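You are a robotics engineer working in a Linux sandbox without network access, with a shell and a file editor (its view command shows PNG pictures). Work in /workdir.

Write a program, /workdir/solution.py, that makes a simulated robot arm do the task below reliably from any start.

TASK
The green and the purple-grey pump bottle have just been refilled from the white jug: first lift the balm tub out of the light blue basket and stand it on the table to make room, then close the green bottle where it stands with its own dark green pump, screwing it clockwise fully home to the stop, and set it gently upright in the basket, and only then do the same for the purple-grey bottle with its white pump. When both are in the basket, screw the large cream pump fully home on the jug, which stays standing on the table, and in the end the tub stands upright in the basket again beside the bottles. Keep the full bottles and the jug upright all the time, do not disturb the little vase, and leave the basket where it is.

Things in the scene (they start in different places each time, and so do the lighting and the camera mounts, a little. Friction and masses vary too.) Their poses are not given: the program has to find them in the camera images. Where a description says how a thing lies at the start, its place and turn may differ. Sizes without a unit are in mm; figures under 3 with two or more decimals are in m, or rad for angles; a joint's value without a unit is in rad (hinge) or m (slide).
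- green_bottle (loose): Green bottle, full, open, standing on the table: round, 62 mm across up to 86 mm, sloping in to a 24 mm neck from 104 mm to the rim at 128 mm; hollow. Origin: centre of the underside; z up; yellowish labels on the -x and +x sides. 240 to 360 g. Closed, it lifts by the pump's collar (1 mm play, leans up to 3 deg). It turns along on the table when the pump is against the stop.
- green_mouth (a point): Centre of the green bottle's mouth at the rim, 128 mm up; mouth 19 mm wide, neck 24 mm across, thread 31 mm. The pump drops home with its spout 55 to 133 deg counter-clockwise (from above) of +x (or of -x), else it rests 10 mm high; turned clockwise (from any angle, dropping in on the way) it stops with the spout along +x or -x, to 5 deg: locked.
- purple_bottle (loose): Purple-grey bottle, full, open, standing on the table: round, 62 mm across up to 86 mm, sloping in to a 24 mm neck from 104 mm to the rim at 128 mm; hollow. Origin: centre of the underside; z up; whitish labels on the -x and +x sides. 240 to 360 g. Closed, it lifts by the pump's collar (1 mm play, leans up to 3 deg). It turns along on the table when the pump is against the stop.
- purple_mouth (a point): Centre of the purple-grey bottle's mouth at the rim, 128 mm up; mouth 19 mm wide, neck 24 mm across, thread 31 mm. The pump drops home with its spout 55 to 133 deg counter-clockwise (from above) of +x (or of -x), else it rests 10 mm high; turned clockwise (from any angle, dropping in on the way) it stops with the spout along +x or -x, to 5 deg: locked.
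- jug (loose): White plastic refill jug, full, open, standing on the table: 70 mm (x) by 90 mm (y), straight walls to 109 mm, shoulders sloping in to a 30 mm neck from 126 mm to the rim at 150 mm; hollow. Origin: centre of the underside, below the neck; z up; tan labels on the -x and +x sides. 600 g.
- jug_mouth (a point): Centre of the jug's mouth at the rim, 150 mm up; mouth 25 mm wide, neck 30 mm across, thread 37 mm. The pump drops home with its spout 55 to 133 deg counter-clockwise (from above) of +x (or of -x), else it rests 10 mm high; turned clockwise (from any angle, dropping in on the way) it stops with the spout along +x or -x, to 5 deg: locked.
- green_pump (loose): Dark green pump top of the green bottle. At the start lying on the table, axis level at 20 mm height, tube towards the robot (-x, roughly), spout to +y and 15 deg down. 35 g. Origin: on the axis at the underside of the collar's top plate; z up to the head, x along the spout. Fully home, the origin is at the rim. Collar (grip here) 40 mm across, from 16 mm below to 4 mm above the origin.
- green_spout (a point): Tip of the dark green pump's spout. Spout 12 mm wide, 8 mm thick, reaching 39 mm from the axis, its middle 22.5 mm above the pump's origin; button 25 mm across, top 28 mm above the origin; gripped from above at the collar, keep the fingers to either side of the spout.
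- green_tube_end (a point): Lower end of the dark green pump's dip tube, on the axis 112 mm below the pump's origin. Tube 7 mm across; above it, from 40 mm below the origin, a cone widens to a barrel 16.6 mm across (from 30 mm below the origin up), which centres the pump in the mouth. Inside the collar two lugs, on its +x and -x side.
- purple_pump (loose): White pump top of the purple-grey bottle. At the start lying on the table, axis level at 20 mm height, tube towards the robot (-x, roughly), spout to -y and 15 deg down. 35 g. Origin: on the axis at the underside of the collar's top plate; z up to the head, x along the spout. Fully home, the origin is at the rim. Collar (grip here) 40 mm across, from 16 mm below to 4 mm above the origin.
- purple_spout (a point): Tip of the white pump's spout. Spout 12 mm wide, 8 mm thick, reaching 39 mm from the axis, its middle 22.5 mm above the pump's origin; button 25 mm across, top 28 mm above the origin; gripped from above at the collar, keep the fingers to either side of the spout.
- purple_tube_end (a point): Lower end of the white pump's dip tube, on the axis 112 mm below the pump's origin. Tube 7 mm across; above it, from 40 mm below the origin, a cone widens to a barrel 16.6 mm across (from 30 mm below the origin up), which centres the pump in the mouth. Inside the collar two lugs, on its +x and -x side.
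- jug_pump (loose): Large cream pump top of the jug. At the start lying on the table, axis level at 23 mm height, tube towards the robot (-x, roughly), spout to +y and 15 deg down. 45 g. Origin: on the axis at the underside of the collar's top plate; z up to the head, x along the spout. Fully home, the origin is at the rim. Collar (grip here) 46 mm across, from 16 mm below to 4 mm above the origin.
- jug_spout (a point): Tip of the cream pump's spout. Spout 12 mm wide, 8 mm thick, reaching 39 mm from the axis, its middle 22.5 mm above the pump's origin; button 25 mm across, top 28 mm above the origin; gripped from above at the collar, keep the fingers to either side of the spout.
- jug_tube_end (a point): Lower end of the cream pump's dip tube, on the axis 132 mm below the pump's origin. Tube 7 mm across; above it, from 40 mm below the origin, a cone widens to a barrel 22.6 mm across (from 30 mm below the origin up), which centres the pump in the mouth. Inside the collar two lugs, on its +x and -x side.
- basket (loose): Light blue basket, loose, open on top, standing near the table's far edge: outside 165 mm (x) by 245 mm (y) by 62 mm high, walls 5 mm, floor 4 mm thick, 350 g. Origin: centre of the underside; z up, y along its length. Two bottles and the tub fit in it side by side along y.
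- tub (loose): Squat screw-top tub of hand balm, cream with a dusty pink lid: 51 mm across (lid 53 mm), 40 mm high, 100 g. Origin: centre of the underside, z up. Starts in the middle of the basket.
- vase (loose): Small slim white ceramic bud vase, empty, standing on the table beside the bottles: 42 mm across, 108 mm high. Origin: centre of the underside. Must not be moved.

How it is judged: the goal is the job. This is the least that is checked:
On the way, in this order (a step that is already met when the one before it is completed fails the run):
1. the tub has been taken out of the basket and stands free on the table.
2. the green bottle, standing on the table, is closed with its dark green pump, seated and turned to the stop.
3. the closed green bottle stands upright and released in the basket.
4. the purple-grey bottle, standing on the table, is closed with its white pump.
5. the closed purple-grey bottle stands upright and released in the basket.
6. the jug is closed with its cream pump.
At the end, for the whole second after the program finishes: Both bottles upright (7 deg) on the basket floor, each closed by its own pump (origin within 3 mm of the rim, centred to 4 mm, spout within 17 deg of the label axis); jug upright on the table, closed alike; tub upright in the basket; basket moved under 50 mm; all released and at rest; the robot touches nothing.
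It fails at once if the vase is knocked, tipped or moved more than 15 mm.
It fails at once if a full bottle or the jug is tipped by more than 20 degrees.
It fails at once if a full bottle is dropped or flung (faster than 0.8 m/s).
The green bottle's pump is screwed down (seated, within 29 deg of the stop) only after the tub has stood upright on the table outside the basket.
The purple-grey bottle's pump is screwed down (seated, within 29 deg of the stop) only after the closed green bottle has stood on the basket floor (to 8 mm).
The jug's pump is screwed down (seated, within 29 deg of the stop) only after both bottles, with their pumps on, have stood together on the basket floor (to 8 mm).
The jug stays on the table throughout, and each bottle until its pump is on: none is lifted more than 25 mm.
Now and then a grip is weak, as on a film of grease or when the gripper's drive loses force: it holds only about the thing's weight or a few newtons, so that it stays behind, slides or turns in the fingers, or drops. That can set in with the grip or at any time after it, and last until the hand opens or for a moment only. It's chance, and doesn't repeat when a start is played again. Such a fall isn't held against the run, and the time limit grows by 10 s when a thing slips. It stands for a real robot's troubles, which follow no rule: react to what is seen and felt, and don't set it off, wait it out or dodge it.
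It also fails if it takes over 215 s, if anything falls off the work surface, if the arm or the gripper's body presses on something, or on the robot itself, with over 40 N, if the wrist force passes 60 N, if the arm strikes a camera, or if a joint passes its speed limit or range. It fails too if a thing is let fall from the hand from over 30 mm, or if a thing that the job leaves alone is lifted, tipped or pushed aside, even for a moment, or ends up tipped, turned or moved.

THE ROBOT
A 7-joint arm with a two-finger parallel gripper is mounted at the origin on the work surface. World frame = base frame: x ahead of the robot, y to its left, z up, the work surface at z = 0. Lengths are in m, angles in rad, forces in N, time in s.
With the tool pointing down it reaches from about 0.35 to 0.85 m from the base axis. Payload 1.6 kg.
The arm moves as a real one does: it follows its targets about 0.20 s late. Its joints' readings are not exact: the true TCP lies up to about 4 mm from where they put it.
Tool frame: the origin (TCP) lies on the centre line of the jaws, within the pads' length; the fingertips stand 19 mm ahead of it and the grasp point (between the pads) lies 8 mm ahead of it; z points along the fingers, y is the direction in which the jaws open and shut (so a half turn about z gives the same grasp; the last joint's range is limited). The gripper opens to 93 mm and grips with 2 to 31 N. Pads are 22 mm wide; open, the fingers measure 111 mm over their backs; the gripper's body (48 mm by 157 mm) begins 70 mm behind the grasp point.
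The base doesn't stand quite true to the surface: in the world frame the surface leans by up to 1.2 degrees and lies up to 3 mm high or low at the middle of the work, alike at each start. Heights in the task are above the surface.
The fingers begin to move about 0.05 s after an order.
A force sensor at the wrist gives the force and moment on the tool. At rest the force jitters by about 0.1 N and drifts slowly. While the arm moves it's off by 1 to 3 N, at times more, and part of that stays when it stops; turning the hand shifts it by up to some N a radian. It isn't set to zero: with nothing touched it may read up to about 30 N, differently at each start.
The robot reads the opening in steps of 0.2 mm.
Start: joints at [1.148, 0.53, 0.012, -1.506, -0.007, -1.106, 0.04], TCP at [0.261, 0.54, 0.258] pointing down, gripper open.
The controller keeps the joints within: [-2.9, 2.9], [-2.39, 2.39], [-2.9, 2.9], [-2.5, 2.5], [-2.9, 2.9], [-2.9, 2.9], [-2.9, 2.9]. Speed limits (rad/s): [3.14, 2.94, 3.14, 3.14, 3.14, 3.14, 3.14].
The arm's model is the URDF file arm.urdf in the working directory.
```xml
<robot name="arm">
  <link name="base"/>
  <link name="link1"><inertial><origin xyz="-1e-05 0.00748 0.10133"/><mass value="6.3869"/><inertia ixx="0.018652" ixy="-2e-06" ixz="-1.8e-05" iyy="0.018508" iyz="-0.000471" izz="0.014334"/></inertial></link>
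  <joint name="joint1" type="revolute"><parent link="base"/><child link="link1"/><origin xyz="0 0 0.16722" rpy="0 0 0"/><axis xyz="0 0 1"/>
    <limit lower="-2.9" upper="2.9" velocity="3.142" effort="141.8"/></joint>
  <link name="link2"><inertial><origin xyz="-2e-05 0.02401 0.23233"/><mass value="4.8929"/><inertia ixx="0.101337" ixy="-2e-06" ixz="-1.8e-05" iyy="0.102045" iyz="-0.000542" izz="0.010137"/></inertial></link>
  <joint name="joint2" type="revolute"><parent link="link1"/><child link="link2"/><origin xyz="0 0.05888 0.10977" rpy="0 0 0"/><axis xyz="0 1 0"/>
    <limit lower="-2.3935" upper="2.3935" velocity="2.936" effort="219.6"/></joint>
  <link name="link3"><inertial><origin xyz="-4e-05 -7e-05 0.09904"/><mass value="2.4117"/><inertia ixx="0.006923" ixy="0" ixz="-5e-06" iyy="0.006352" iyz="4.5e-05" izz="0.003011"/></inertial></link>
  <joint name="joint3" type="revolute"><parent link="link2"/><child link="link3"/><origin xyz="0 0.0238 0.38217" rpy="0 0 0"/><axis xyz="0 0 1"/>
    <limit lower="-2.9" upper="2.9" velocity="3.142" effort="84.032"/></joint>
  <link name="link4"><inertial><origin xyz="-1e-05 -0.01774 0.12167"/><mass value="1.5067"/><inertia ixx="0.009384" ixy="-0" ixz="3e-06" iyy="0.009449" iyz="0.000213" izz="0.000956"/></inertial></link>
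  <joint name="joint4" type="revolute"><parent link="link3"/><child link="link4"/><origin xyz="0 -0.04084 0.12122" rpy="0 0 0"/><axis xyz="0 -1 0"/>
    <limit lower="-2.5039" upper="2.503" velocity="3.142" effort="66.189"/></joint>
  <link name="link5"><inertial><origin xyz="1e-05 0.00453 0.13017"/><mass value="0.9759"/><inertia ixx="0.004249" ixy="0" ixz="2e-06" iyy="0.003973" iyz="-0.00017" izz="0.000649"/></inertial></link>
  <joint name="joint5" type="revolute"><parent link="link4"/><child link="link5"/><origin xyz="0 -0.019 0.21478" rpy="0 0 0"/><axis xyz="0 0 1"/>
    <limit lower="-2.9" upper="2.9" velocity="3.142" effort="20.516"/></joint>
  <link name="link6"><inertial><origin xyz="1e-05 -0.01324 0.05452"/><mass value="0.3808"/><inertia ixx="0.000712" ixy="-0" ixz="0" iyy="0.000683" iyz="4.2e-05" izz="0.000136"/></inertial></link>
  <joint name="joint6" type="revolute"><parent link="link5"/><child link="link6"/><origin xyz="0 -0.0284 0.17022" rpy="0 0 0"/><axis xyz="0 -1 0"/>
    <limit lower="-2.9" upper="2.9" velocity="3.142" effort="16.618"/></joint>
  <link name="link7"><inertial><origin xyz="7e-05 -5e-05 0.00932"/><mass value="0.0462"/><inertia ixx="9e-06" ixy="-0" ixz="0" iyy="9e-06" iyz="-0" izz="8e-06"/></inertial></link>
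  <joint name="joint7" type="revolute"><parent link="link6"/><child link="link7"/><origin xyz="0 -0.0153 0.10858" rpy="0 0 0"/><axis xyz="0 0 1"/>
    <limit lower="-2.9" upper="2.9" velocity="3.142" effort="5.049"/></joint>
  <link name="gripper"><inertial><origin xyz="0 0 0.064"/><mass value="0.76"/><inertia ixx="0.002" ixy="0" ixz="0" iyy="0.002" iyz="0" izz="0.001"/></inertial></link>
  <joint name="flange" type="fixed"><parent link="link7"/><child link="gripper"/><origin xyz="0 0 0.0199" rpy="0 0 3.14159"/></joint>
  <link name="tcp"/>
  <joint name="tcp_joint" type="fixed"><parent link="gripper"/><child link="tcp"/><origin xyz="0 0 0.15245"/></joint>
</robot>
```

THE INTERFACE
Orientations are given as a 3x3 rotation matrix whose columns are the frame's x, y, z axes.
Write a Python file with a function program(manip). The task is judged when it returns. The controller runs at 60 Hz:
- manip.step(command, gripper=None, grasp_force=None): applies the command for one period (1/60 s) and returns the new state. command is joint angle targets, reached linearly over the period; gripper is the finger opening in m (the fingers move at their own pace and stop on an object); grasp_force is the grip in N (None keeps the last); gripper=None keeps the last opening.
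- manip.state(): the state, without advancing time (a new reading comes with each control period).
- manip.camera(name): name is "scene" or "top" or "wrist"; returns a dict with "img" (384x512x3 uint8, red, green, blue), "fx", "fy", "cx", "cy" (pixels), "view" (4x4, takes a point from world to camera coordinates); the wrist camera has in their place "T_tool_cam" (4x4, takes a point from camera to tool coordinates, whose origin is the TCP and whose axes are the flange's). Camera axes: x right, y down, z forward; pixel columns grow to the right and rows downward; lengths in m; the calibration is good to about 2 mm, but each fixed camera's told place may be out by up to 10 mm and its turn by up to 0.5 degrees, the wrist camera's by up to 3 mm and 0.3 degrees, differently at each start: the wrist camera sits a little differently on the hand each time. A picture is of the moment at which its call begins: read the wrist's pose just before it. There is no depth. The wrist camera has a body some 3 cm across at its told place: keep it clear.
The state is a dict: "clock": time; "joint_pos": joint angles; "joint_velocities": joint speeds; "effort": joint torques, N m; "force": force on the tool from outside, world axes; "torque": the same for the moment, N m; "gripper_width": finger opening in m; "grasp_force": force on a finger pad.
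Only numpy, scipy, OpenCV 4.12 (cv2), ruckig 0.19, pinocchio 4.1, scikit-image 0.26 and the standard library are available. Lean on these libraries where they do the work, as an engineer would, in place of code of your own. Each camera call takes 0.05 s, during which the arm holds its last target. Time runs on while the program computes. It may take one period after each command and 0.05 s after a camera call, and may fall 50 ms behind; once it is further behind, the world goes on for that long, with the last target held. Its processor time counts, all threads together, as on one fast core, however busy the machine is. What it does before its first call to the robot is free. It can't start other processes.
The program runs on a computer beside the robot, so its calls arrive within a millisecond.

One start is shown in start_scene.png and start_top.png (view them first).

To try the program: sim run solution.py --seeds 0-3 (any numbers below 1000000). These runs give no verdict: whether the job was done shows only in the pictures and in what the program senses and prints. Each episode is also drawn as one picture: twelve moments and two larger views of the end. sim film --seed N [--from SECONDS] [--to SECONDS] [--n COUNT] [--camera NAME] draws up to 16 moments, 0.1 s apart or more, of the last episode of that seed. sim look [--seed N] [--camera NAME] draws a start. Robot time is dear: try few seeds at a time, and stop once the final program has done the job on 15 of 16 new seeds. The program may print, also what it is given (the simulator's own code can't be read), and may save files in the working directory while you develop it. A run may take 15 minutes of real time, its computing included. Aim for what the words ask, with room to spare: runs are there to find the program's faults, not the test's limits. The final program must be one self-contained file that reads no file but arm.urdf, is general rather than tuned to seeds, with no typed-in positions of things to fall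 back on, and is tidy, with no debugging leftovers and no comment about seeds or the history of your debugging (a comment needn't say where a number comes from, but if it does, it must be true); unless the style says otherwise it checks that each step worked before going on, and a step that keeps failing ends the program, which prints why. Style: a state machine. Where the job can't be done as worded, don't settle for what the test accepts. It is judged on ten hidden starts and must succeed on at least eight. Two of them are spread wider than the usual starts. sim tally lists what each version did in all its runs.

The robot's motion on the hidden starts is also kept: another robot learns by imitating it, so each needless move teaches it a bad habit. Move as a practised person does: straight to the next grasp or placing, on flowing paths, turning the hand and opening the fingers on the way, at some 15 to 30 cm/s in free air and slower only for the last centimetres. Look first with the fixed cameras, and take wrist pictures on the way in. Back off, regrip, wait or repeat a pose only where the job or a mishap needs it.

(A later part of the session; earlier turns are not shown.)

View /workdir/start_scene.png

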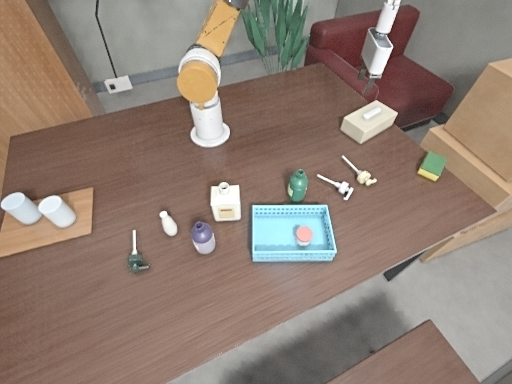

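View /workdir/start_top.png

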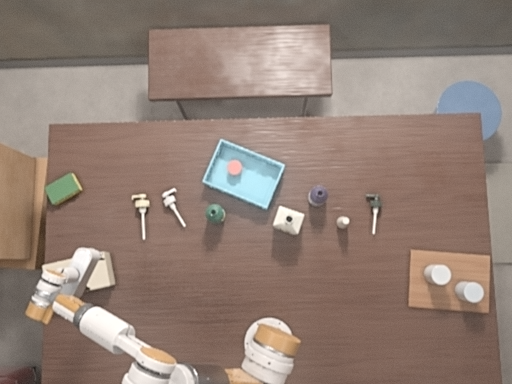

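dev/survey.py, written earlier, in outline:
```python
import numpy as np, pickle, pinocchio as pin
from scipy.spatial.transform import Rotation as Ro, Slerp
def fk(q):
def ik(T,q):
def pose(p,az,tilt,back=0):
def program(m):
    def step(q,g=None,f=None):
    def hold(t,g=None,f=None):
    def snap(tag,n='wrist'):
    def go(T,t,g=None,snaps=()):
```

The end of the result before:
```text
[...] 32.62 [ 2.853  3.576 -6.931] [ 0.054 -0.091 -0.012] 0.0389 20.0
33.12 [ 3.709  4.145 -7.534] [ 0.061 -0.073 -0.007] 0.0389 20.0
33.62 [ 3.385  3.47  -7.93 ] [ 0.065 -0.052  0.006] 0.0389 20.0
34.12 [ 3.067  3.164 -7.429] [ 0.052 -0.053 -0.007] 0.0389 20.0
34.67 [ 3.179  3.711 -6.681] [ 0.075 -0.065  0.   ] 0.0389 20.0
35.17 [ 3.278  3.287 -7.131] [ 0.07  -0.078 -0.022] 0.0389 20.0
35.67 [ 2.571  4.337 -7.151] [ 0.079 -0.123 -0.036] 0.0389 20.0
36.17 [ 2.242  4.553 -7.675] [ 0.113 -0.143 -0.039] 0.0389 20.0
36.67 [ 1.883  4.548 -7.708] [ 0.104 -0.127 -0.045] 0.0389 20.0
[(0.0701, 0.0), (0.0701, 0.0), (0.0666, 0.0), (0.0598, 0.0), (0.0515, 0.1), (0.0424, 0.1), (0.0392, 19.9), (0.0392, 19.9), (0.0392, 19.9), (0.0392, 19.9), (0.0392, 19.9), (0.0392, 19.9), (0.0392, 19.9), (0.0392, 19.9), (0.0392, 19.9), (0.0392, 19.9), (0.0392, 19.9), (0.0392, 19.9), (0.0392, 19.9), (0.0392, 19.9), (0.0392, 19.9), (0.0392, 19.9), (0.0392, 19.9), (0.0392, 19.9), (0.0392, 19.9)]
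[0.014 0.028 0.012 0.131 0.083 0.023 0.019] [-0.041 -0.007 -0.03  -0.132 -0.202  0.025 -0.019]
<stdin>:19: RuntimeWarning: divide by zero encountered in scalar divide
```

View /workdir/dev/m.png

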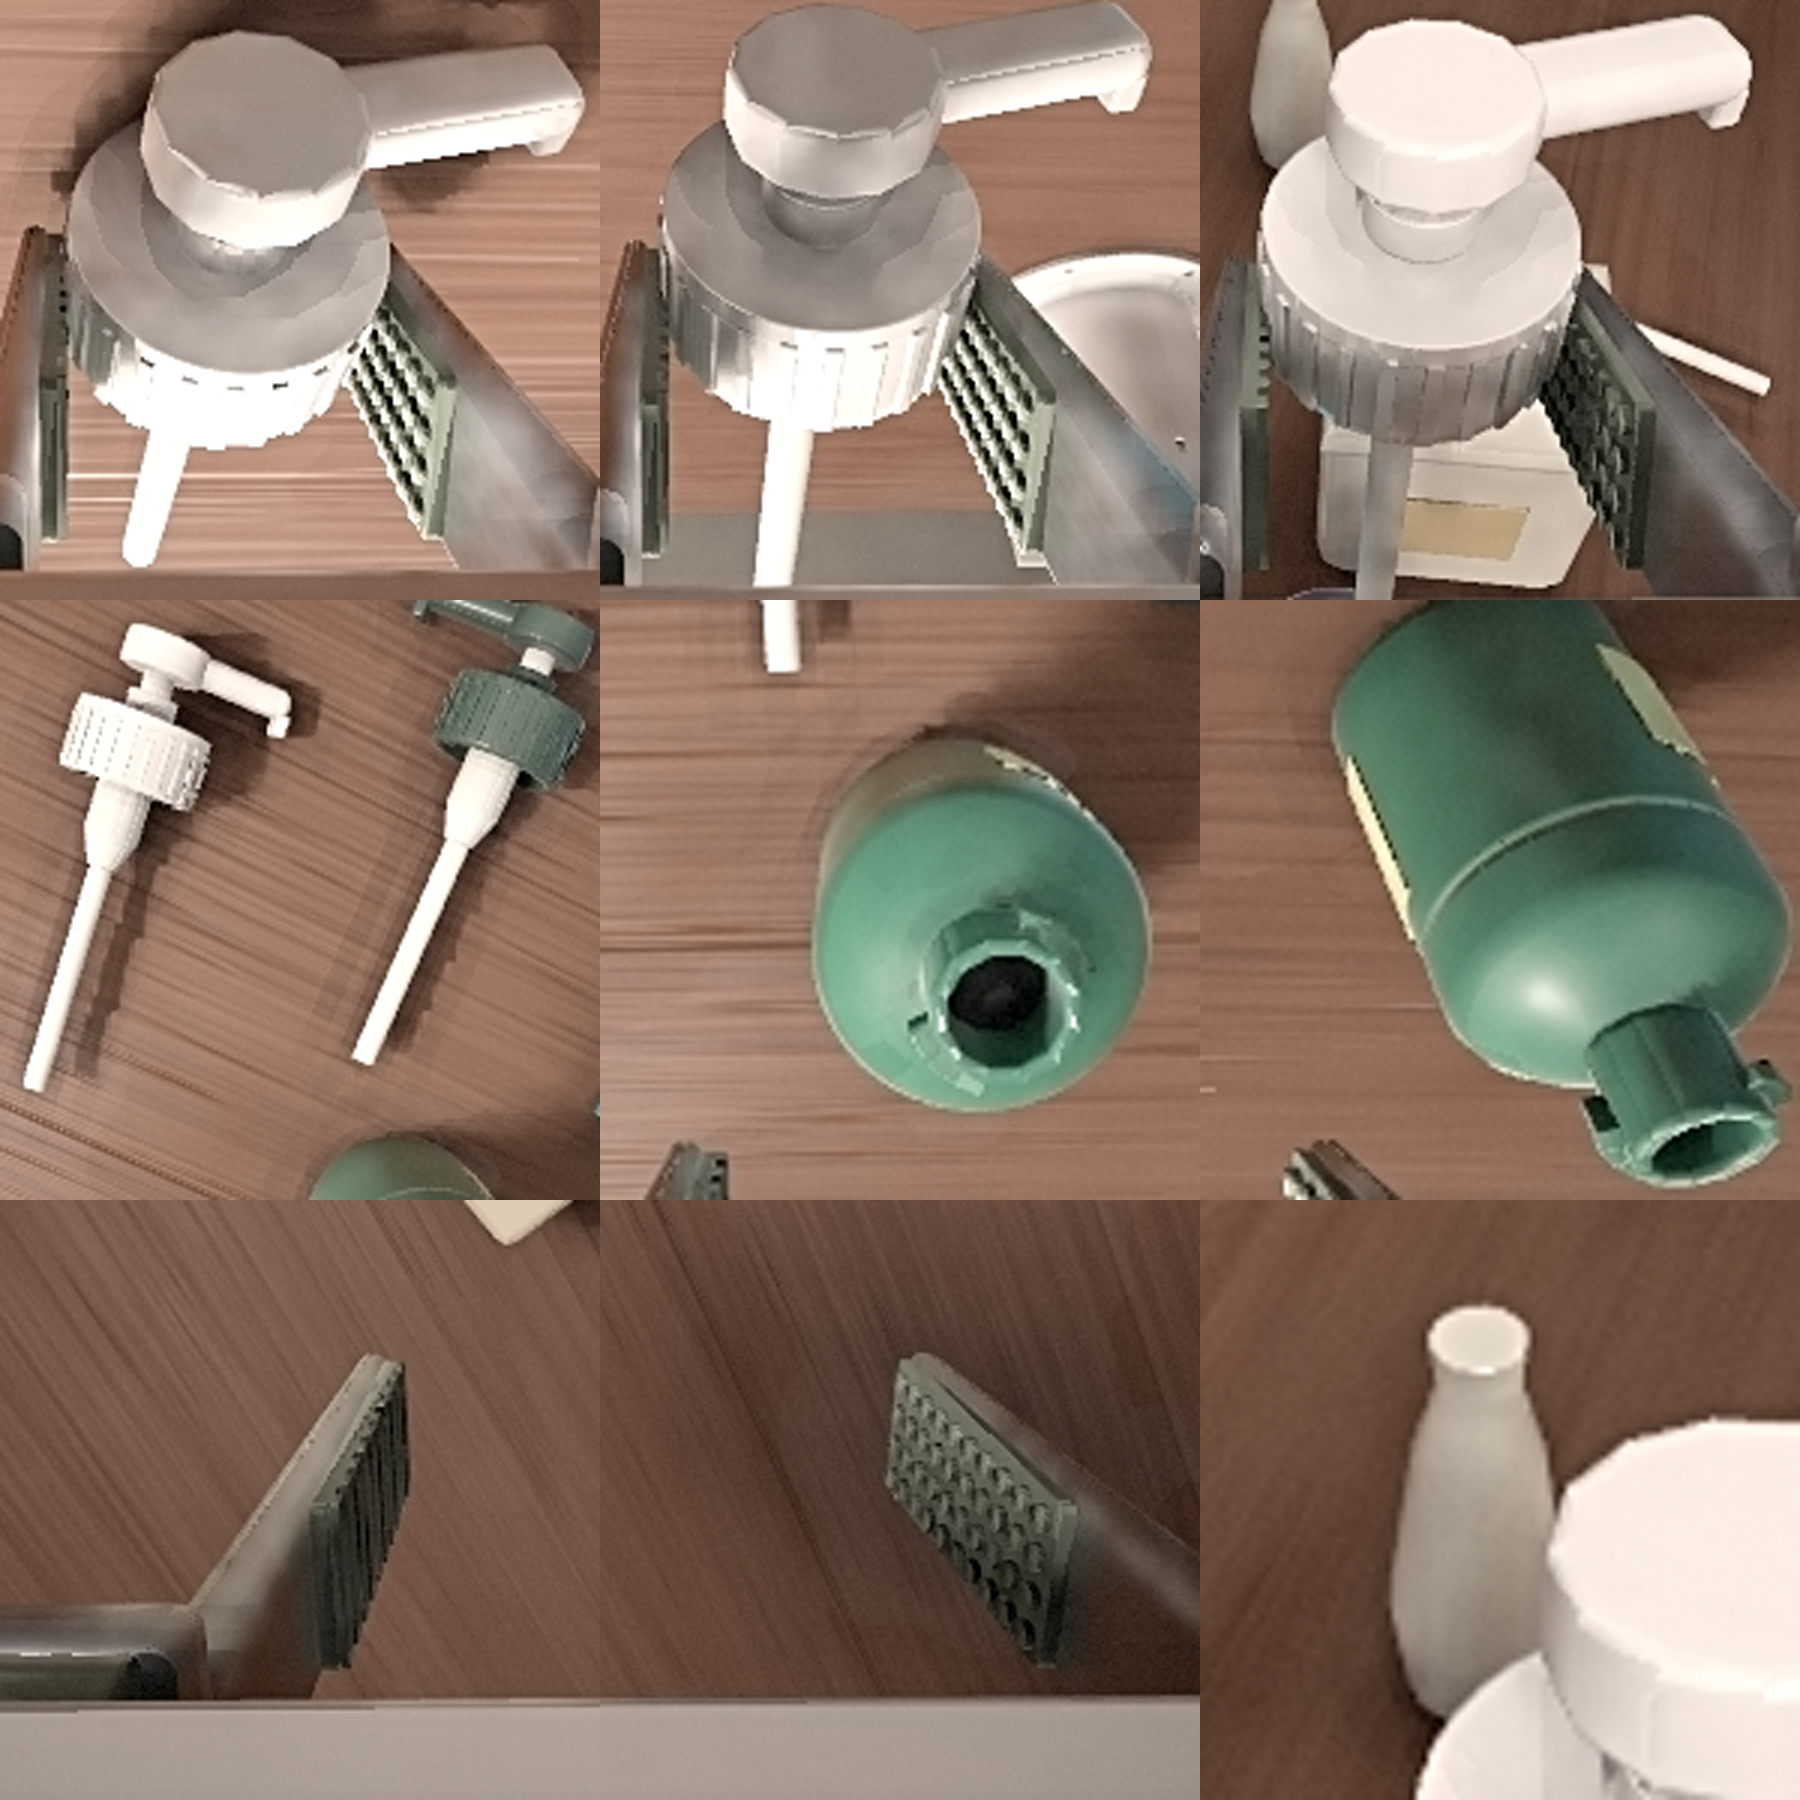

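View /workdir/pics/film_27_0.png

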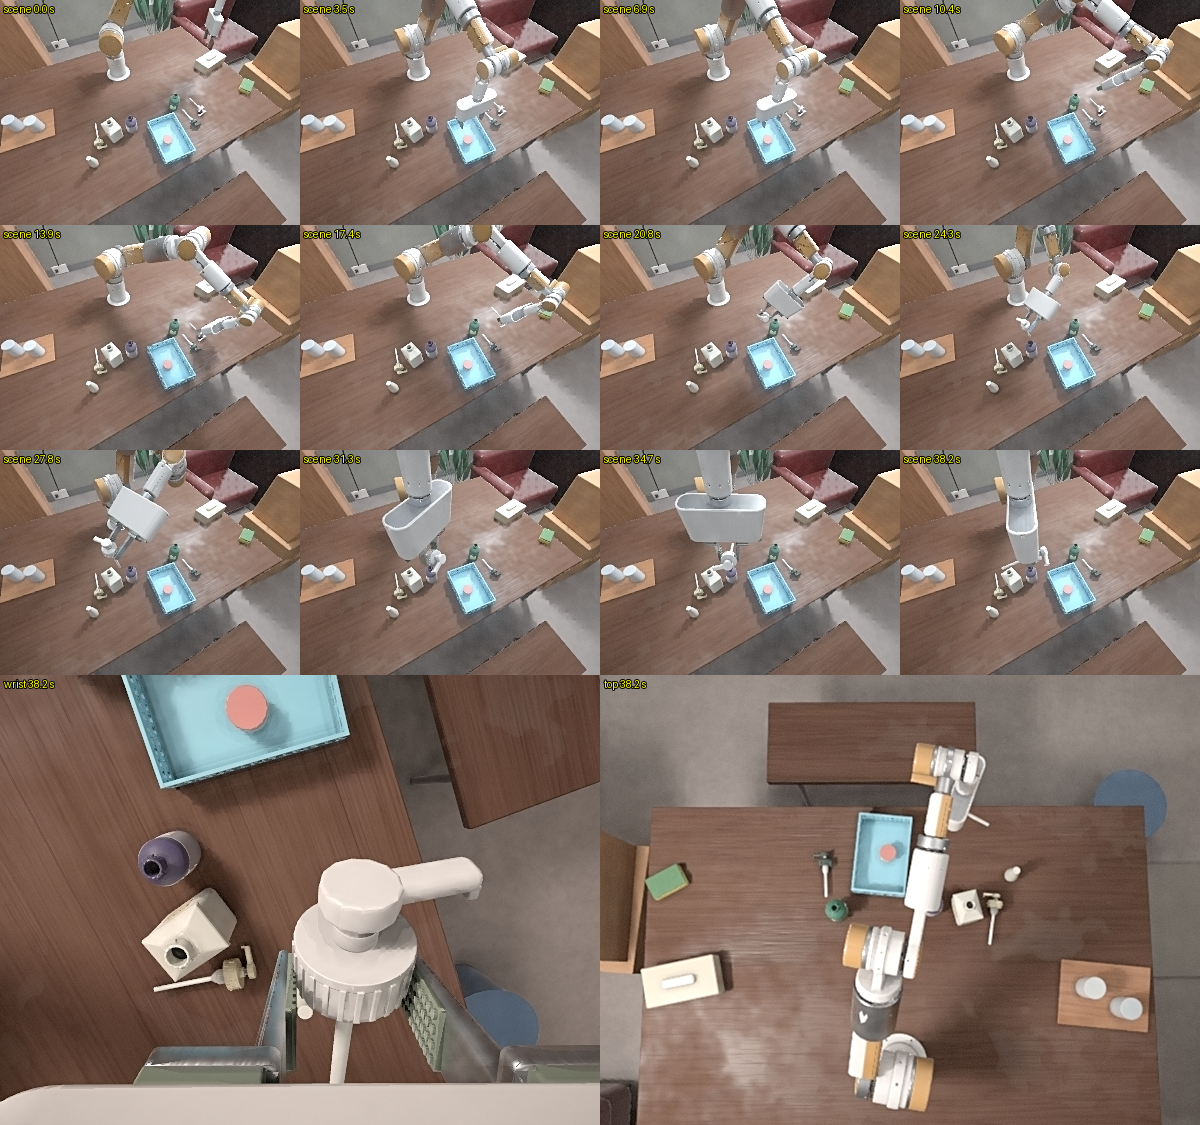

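```bash
cd /workdir; python3 - <<'E'
import pickle,cv2,numpy as np,sys
sys.path.insert(0,'dev'); from survey import fk
log,pics=pickle.load(open('/workdir/dev/d/survey.pkl','rb'))
np.set_printoptions(precision=3,suppress=True,linewidth=150)
for q,s in log:
    if 15.4<s['clock']<15.7 or 16.3<s['clock']<17.2 and round(s['clock']*60)%2: print(round(s['clock'],2),fk(s['joint_pos'])[:3,3]*1000,s['force'],s['torque'],s['gripper_width'],round(s['grasp_force'],1))
E
sim film --seed 0 --from 16.3 --to 17.4 --n 12 --camera wrist
```

```text
15.42 [559.534 338.167  32.525] [ 2.44   2.994 -7.532] [ 0.039 -0.533 -0.07 ] 0.046945 0.1
15.43 [559.546 338.171  32.54 ] [ 2.676  3.236 -7.693] [ 0.023 -0.535 -0.065] 0.042365 0.1
15.45 [559.559 338.216  32.531] [ 2.835  4.737 -7.827] [ 0.141 -0.552 -0.128] 0.039159 20.1
15.47 [559.565 338.217  32.549] [ 2.449  3.816 -7.895] [ 0.091 -0.528 -0.096] 0.039159 19.9
15.48 [559.581 338.202  32.547] [ 2.272  3.816 -7.757] [ 0.089 -0.524 -0.096] 0.039159 19.9
15.5 [559.579 338.207  32.537] [ 2.566  3.53  -7.911] [ 0.064 -0.525 -0.091] 0.039159 19.9
15.52 [559.585 338.213  32.535] [ 2.307  3.481 -7.856] [ 0.067 -0.531 -0.093] 0.039159 19.9
15.53 [559.586 338.208  32.546] [ 2.378  3.6   -7.948] [ 0.073 -0.523 -0.086] 0.039159 19.9
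15.55 [559.593 338.21   32.544] [ 2.414  3.474 -8.022] [ 0.076 -0.538 -0.089] 0.039159 19.9
15.57 [559.578 338.206  32.517] [ 2.505  3.613 -7.927] [ 0.065 -0.548 -0.091] 0.039159 19.9
15.58 [559.587 338.206  32.549] [ 2.483  3.596 -7.924] [ 0.066 -0.551 -0.091] 0.039159 19.9
15.6 [559.594 338.2    32.544] [ 2.417  3.374 -7.813] [ 0.072 -0.537 -0.095] 0.039159 19.9
15.62 [559.595 338.199  32.552] [ 2.573  3.535 -7.797] [ 0.071 -0.523 -0.104] 0.039159 19.9
15.63 [559.616 338.196  32.548] [ 2.552  3.622 -7.995] [ 0.066 -0.542 -0.083] 0.039159 19.9
15.65 [559.586 338.202  32.53 ] [ 2.586  3.48  -7.935] [ 0.066 -0.535 -0.088] 0.039159 19.9
15.67 [559.586 338.211  32.544] [ 2.479  3.597 -8.002] [ 0.068 -0.544 -0.094] 0.039159 19.9
15.68 [559.591 338.203  32.549] [ 2.703  3.64  -7.91 ] [ 0.066 -0.538 -0.086] 0.039159 19.9
16.32 [559.633 338.228  32.549] [ 2.186  3.65  -7.763] [ 0.049 -0.504 -0.083] 0.039159 19.9
16.35 [559.614 338.219  32.529] [ 2.305  3.638 -7.736] [ 0.036 -0.497 -0.087] 0.039159 19.9
16.38 [559.63  338.229  32.55 ] [ 2.239  3.575 -7.655] [ 0.052 -0.484 -0.077] 0.039159 19.9
16.42 [559.627 338.22   32.542] [ 2.35   3.412 -7.734] [ 0.056 -0.494 -0.079] 0.039159 19.9
16.45 [559.619 338.207  32.539] [ 2.285  3.612 -7.84 ] [ 0.05  -0.501 -0.076] 0.039159 19.9
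16.48 [559.619 338.233  32.548] [ 2.365  3.482 -7.783] [ 0.062 -0.496 -0.091] 0.039159 19.9
16.52 [559.635 338.201  32.531] [ 2.241  3.672 -7.592] [ 0.06  -0.505 -0.075] 0.039159 19.9
16.55 [559.626 338.234  32.548] [ 2.232  3.779 -7.962] [ 0.067 -0.529 -0.086] 0.039159 19.9
16.58 [559.659 338.221  32.666] [ 2.48   3.722 -8.44 ] [ 0.079 -0.585 -0.095] 0.039159 19.9
16.62 [559.684 338.244  33.011] [ 2.549  3.634 -8.533] [ 0.088 -0.589 -0.093] 0.039159 19.9
16.65 [559.554 338.194  33.621] [ 2.724  3.93  -8.403] [ 0.087 -0.605 -0.104] 0.039159 19.9
16.68 [559.236 338.027  34.594] [ 2.062  3.993 -8.424] [ 0.085 -0.595 -0.097] 0.039159 19.9
16.72 [558.773 337.795  35.983] [ 3.036  4.78  -8.96 ] [ 0.089 -0.652 -0.089] 0.039159 15.0
16.75 [558.292 337.527  37.761] [ 2.503  3.966 -8.337] [ 0.092 -0.594 -0.102] 0.039388 5.0
16.78 [557.755 337.246  39.97 ] [ 2.559  3.908 -8.487] [ 0.077 -0.601 -0.087] 0.039388 3.4
16.82 [557.173 336.884  42.586] [ 3.065  4.105 -8.021] [ 0.078 -0.601 -0.088] 0.03893 20.0
16.85 [556.598 336.52   45.674] [ 3.169  3.495 -7.972] [ 0.087 -0.591 -0.095] 0.03893 20.0
16.88 [555.946 336.053  49.166] [ 3.937  3.331 -8.231] [ 0.074 -0.61  -0.099] 0.03893 20.0
16.92 [555.244 335.509  53.101] [ 3.014  3.75  -9.327] [ 0.08  -0.606 -0.101] 0.03893 20.0
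16.95 [554.443 334.929  57.398] [ 2.839  2.869 -8.892] [ 0.077 -0.597 -0.099] 0.03893 20.0
16.98 [553.584 334.266  62.138] [ 3.435  3.822 -8.165] [ 0.073 -0.612 -0.102] 0.03893 20.0
17.02 [552.642 333.561  67.274] [ 2.478  3.787 -7.863] [ 0.092 -0.596 -0.103] 0.03893 20.0
17.05 [551.622 332.796  72.791] [ 3.584  2.922 -7.889] [ 0.098 -0.606 -0.101] 0.03893 20.0
17.08 [550.508 331.977  78.672] [ 2.965  2.788 -6.893] [ 0.081 -0.59  -0.086] 0.03893 20.0
17.12 [549.316 331.114  84.918] [ 2.938  4.649 -6.911] [ 0.067 -0.6   -0.097] 0.03893 20.0
17.15 [548.063 330.211  91.499] [ 2.41   4.896 -7.216] [ 0.075 -0.595 -0.092] 0.03893 20.0
17.18 [546.743 329.258  98.386] [ 2.006  4.634 -8.498] [ 0.08  -0.607 -0.107] 0.03893 20.0
picture: /workdir/pics/part_0_0.png
```

```bash
cd /workdir; python3 - <<'E'
import pickle,cv2,numpy as np
D=[pickle.load(open(f'/workdir/dev/d/s{i}.pkl','rb')) for i in range(24)]
print(np.ptp([d['wrist']['T_tool_cam'] for d in D],axis=0).max(), np.ptp([d['wrist']['fx'] for d in D]))
c=D[0]['wrist']; Ti=np.linalg.inv(c['T_tool_cam']); k=4
def pr(P):
    p=np.array(P)/1000@Ti[:3,:3].T+Ti[:3,3]; return np.c_[c['fx']*p[:,0]/p[:,2]+c['cx'],c['fy']*p[:,1]/p[:,2]+c['cy']]
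out=[]
for im in [np.mean([d['wrist']['img'] for d in D],0).astype(np.uint8)]+[D[i]['wrist']['img'] for i in (1,2)]:
    im=cv2.resize(im[220:,:,::-1],None,fx=k,fy=k,interpolation=cv2.INTER_CUBIC)
    for s in(-1,1):
        q=pr([[11,s*46.6,19],[-11,s*46.6,19],[-11,s*46.6,-19],[11,s*46.6,-19]]); q[:,1]-=220
        cv2.polylines(im,[((q+.5)*k-.5).astype(np.int32)],True,(0,255,255))
    q=pr([[24,-78,-62],[24,78,-62]]); q[:,1]-=220; cv2.polylines(im,[((q+.5)*k-.5).astype(np.int32)],True,(0,255,255))
    out.append(im)
cv2.imwrite('dev/m.png',np.vstack(out))
print([np.argmax(np.abs(np.diff(d['wrist']['img'][320:380,230:300].astype(float).mean((1,2)))))+320 for d in D])
E
```

View /workdir/dev/m.png

```text
6.703076389912022e-06 0.0
[np.int64(349), np.int64(346), np.int64(348), np.int64(345), np.int64(330), np.int64(326), np.int64(349), np.int64(341), np.int64(344), np.int64(343), np.int64(342), np.int64(346), np.int64(341), np.int64(345), np.int64(347), np.int64(342), np.int64(351), np.int64(338), np.int64(354), np.int64(345), np.int64(343), np.int64(338), np.int64(344), np.int64(350)]
```

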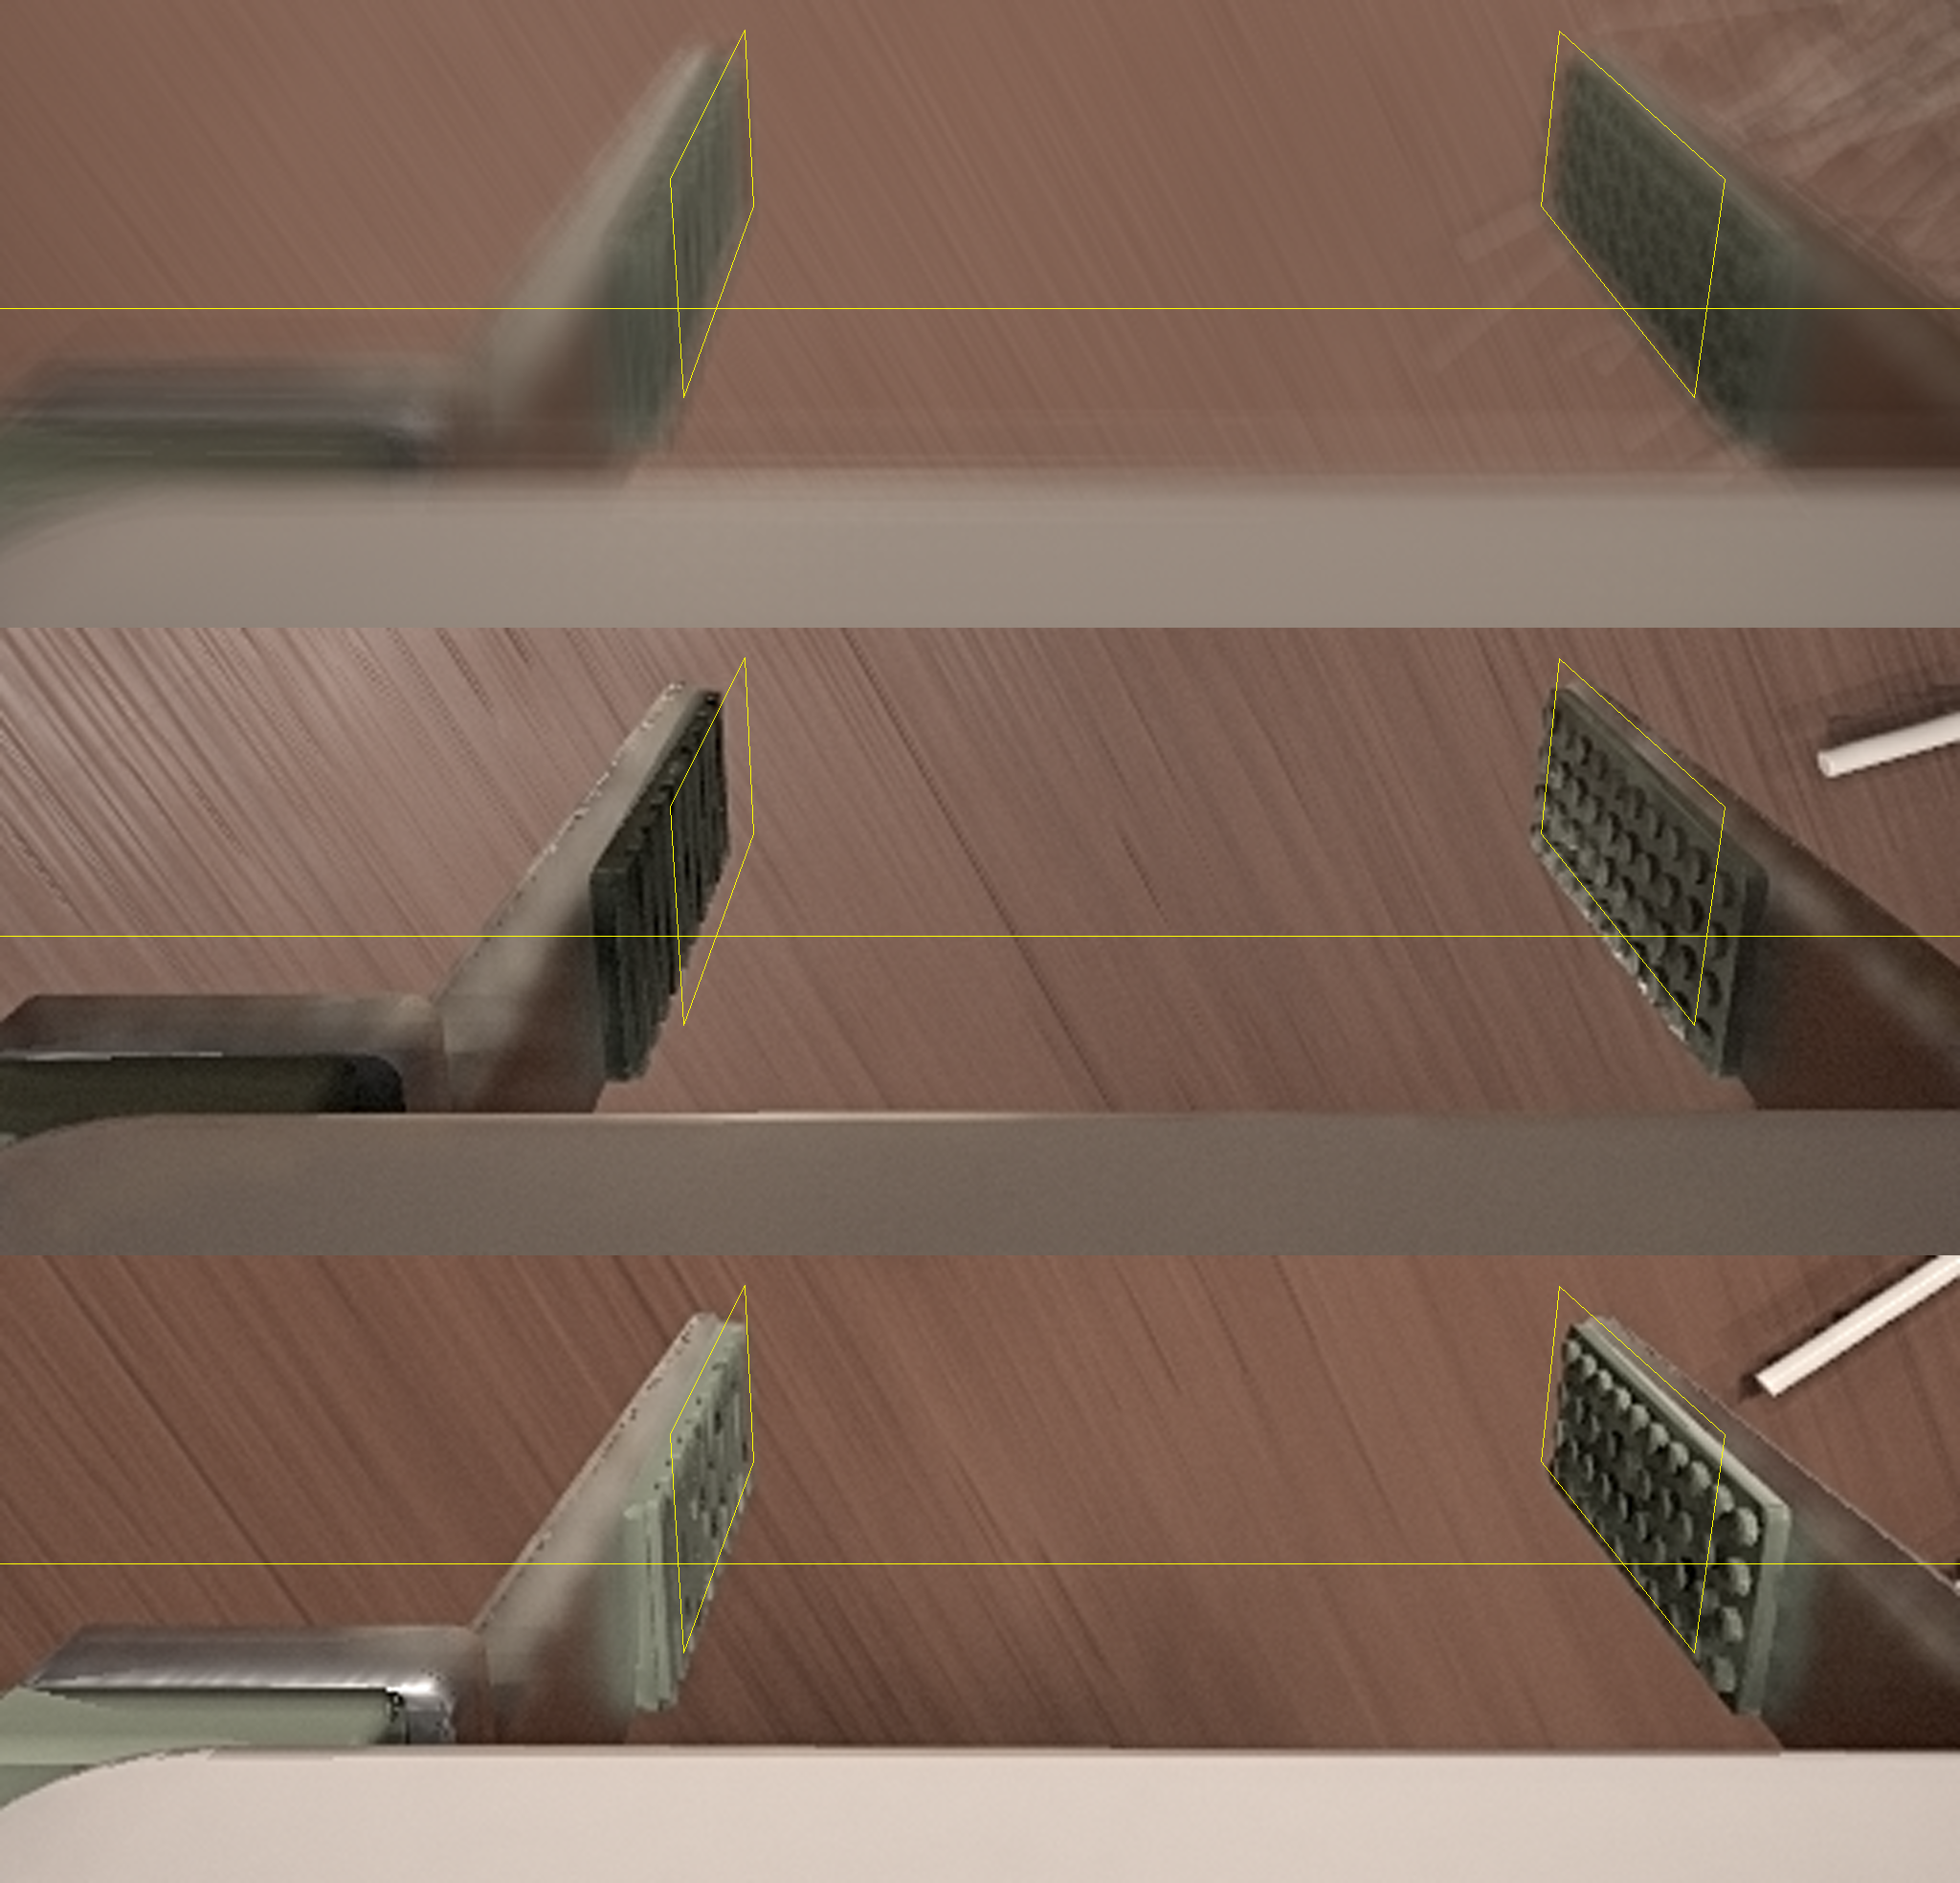

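```bash
cd /workdir; python3 - <<'E'
import pickle,cv2,numpy as np
np.set_printoptions(precision=2,suppress=True,linewidth=150)
def feat(im):
    f=np.log(im.astype(float)+12); return np.stack([f.mean(-1),f[...,0]-f[...,1],f[...,2]-f[...,1]],-1)
D=[pickle.load(open(f'/workdir/dev/d/s{i}.pkl','rb')) for i in range(24)]
for k,(a,b,c,d) in dict(top=(100,260,120,400),scene=(150,300,100,400),wrist=(200,330,0,512)).items():
    print(k,np.percentile([np.median(feat(x[k]['img'][a:b,c:d]).reshape(-1,3),0) for x in D],[0,50,100],axis=0).T.ravel())
f=feat(D[0]['top']['img']); g=feat(D[0]['scene']['img'])
for n,u,v,u2,v2 in [('wcollar',135,368,1082,970),('tube',141,460,1020,912),('gcollar',270,290,1015,1085),('green',335,520,856,910),('purple',735,495,490,1105),('jug',870,500,350,1170),('tub',547,250,797,1238),('jc',1018,478,200,1265),('basket',540,330,760,1160),('bshade',440,250,930,1220),('vase',1085,350,165,1445),('glabel',0,0,842,965),('plabel',0,0,480,1160),('pbody',0,0,510,1160)]:
    print(n,f[105+v//5,140+u//5],g[140+(v2-750)//5,130+u2//5])
log,pics=pickle.load(open('/workdir/dev/d/survey.pkl','rb'))
P={t:feat(cv2.blur(c['img'],(3,3))) for t,n,s,c in pics if n=='wrist'}
for t,n,u,v in [('pump_closed','button',320,200),('pump_closed','collar',280,245),('pump_closed','table',200,200),('pump_closed','shadow',370,150),('hover','collar',300,280),('hover','tube',297,320),('hover','jug',320,300),('hover','vase',265,180),('hover','table',200,200),('tub_hi','gcollar',65,203),('tub_hi','tub',275,170),('tub_hi','basket',270,100),('tub_hi','purple',410,325),('green_top','g',260,190),('green_top','glare',30,230),('start','pad',440,280),('start','padl',180,280),('start','finger',490,330),('pump_mid','pad',405,275)]: print(t,n,P[t][v,u])
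ims=[cv2.resize(d['scene']['img'][130:290,110:390,::-1],None,fx=1.7,fy=1.7,interpolation=cv2.INTER_CUBIC) for d in D]
cv2.imwrite('/workdir/dev/m.png',np.vstack([np.hstack(ims[i:i+4]) for i in range(0,16,4)]))
E
```

View /workdir/dev/m.png

```text
top [ 4.79  4.93  4.99  0.16  0.2   0.26 -0.14 -0.11 -0.09]
scene [ 4.91  5.    5.09  0.12  0.17  0.24 -0.13 -0.09 -0.04]
wrist [ 4.53  4.71  4.88  0.2   0.27  0.32 -0.19 -0.15 -0.11]
wcollar [ 5.58  0.   -0.01] [5.59 0.   0.  ]
tube [ 5.57  0.   -0.04] [ 5.41  0.04 -0.02]
gcollar [ 4.85 -0.08 -0.08] [ 5.11 -0.1   0.01]
green [ 4.86 -0.31 -0.15] [ 4.94 -0.27 -0.07]
purple [5.03 0.07 0.14] [4.93 0.02 0.18]
jug [ 5.57  0.   -0.04] [ 5.37 -0.   -0.02]
tub [ 5.35  0.33 -0.05] [5.48 0.17 0.  ]
jc [ 5.34  0.05 -0.13] [ 5.27  0.02 -0.12]
basket [ 5.48 -0.22  0.05] [ 5.52 -0.19  0.  ]
bshade [ 5.25 -0.25  0.06] [ 5.14 -0.34  0.12]
vase [ 5.49  0.03 -0.05] [ 5.15  0.02 -0.04]
glabel [ 5.04  0.06 -0.05] [ 5.19 -0.14 -0.13]
plabel [ 5.04  0.06 -0.05] [4.9  0.02 0.04]
pbody [ 5.04  0.06 -0.05] [4.88 0.02 0.03]
pump_closed button [ 5.05  0.1  -0.06]
pump_closed collar [ 5.07  0.09 -0.06]
pump_closed table [ 5.14  0.23 -0.14]
pump_closed shadow [ 4.26  0.33 -0.21]
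hover collar [ 4.86  0.06 -0.06]
hover tube [ 4.98  0.06 -0.07]
hover jug [ 5.34  0.06 -0.07]
hover vase [ 5.08  0.07 -0.09]
hover table [ 4.51  0.31 -0.2 ]
tub_hi gcollar [ 4.93 -0.03 -0.07]
tub_hi tub [ 5.27  0.37 -0.07]
tub_hi basket [ 5.4  -0.23  0.04]
tub_hi purple [4.72 0.05 0.02]
green_top g [ 5.21 -0.23 -0.14]
green_top glare [ 5.29  0.13 -0.07]
start pad [ 4.4  -0.01 -0.16]
start padl [ 3.99  0.02 -0.13]
start finger [ 3.95  0.32 -0.22]
pump_mid pad [ 5.03  0.   -0.07]
```

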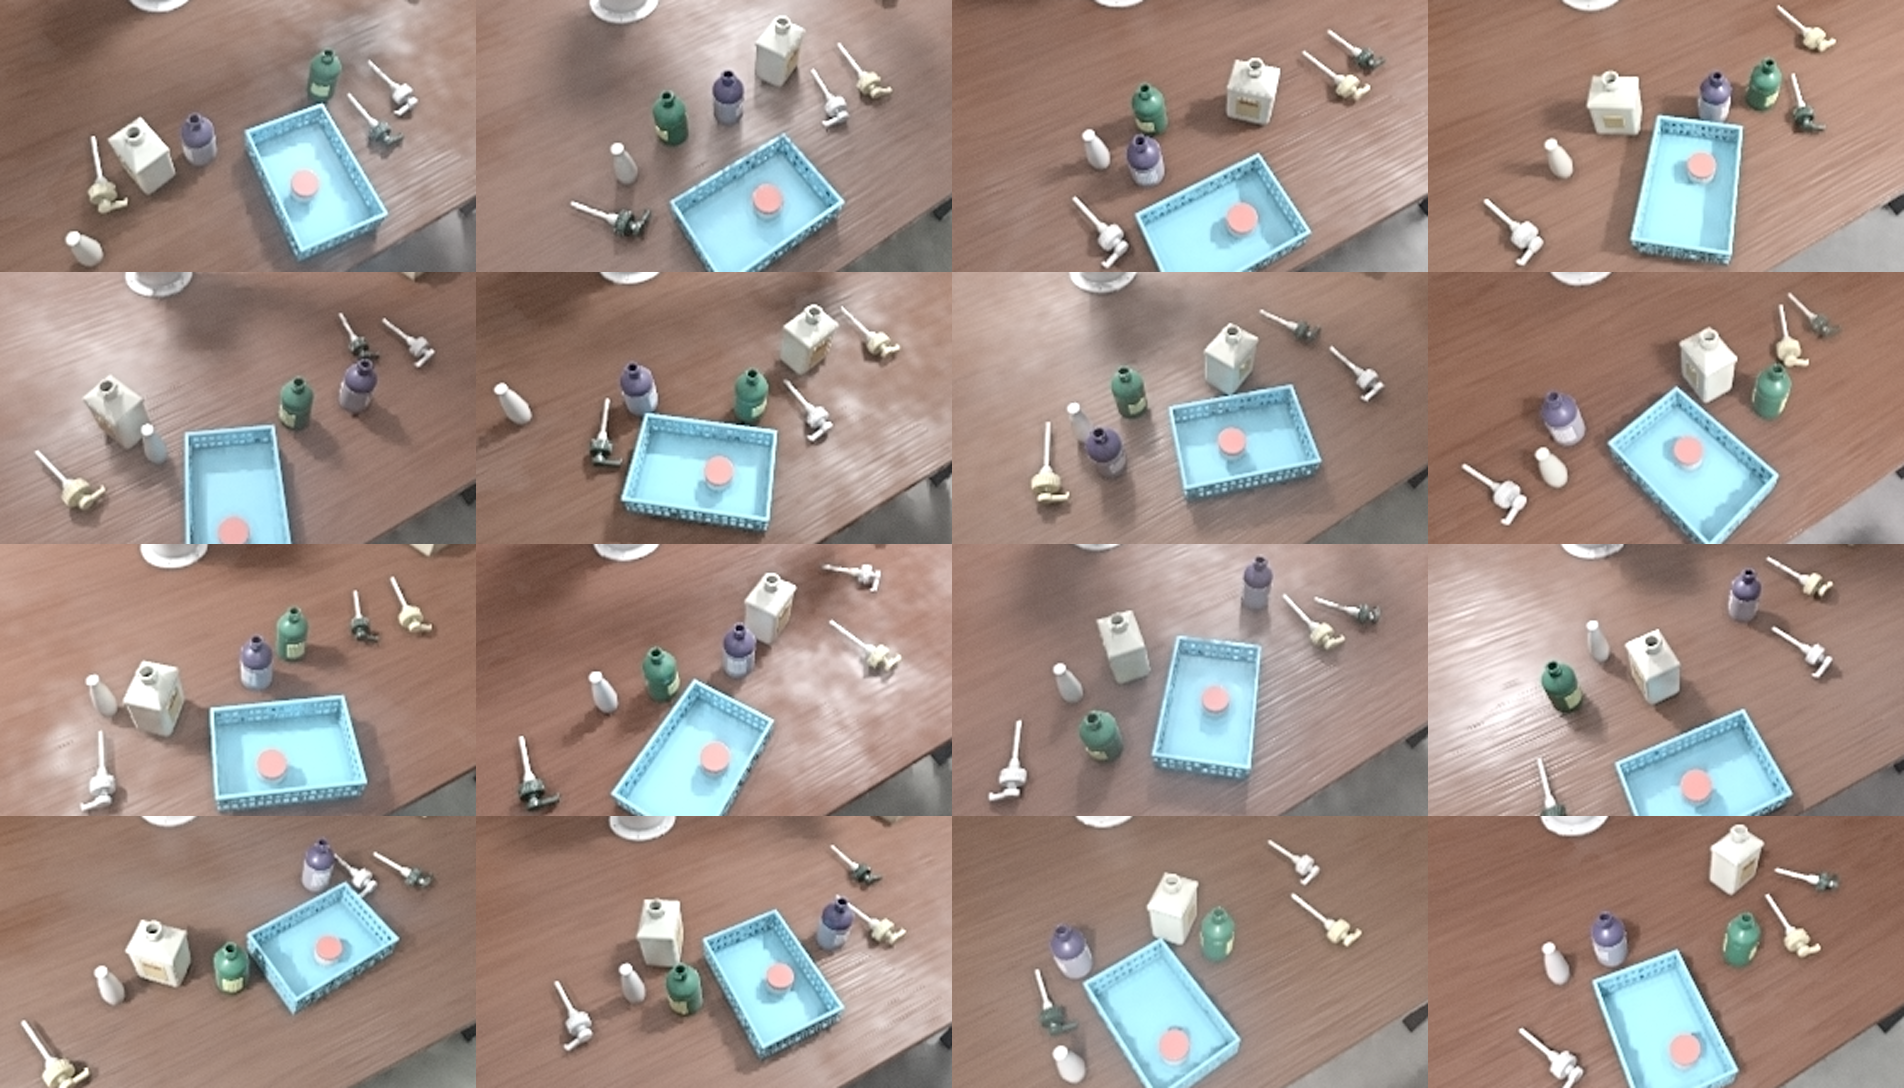

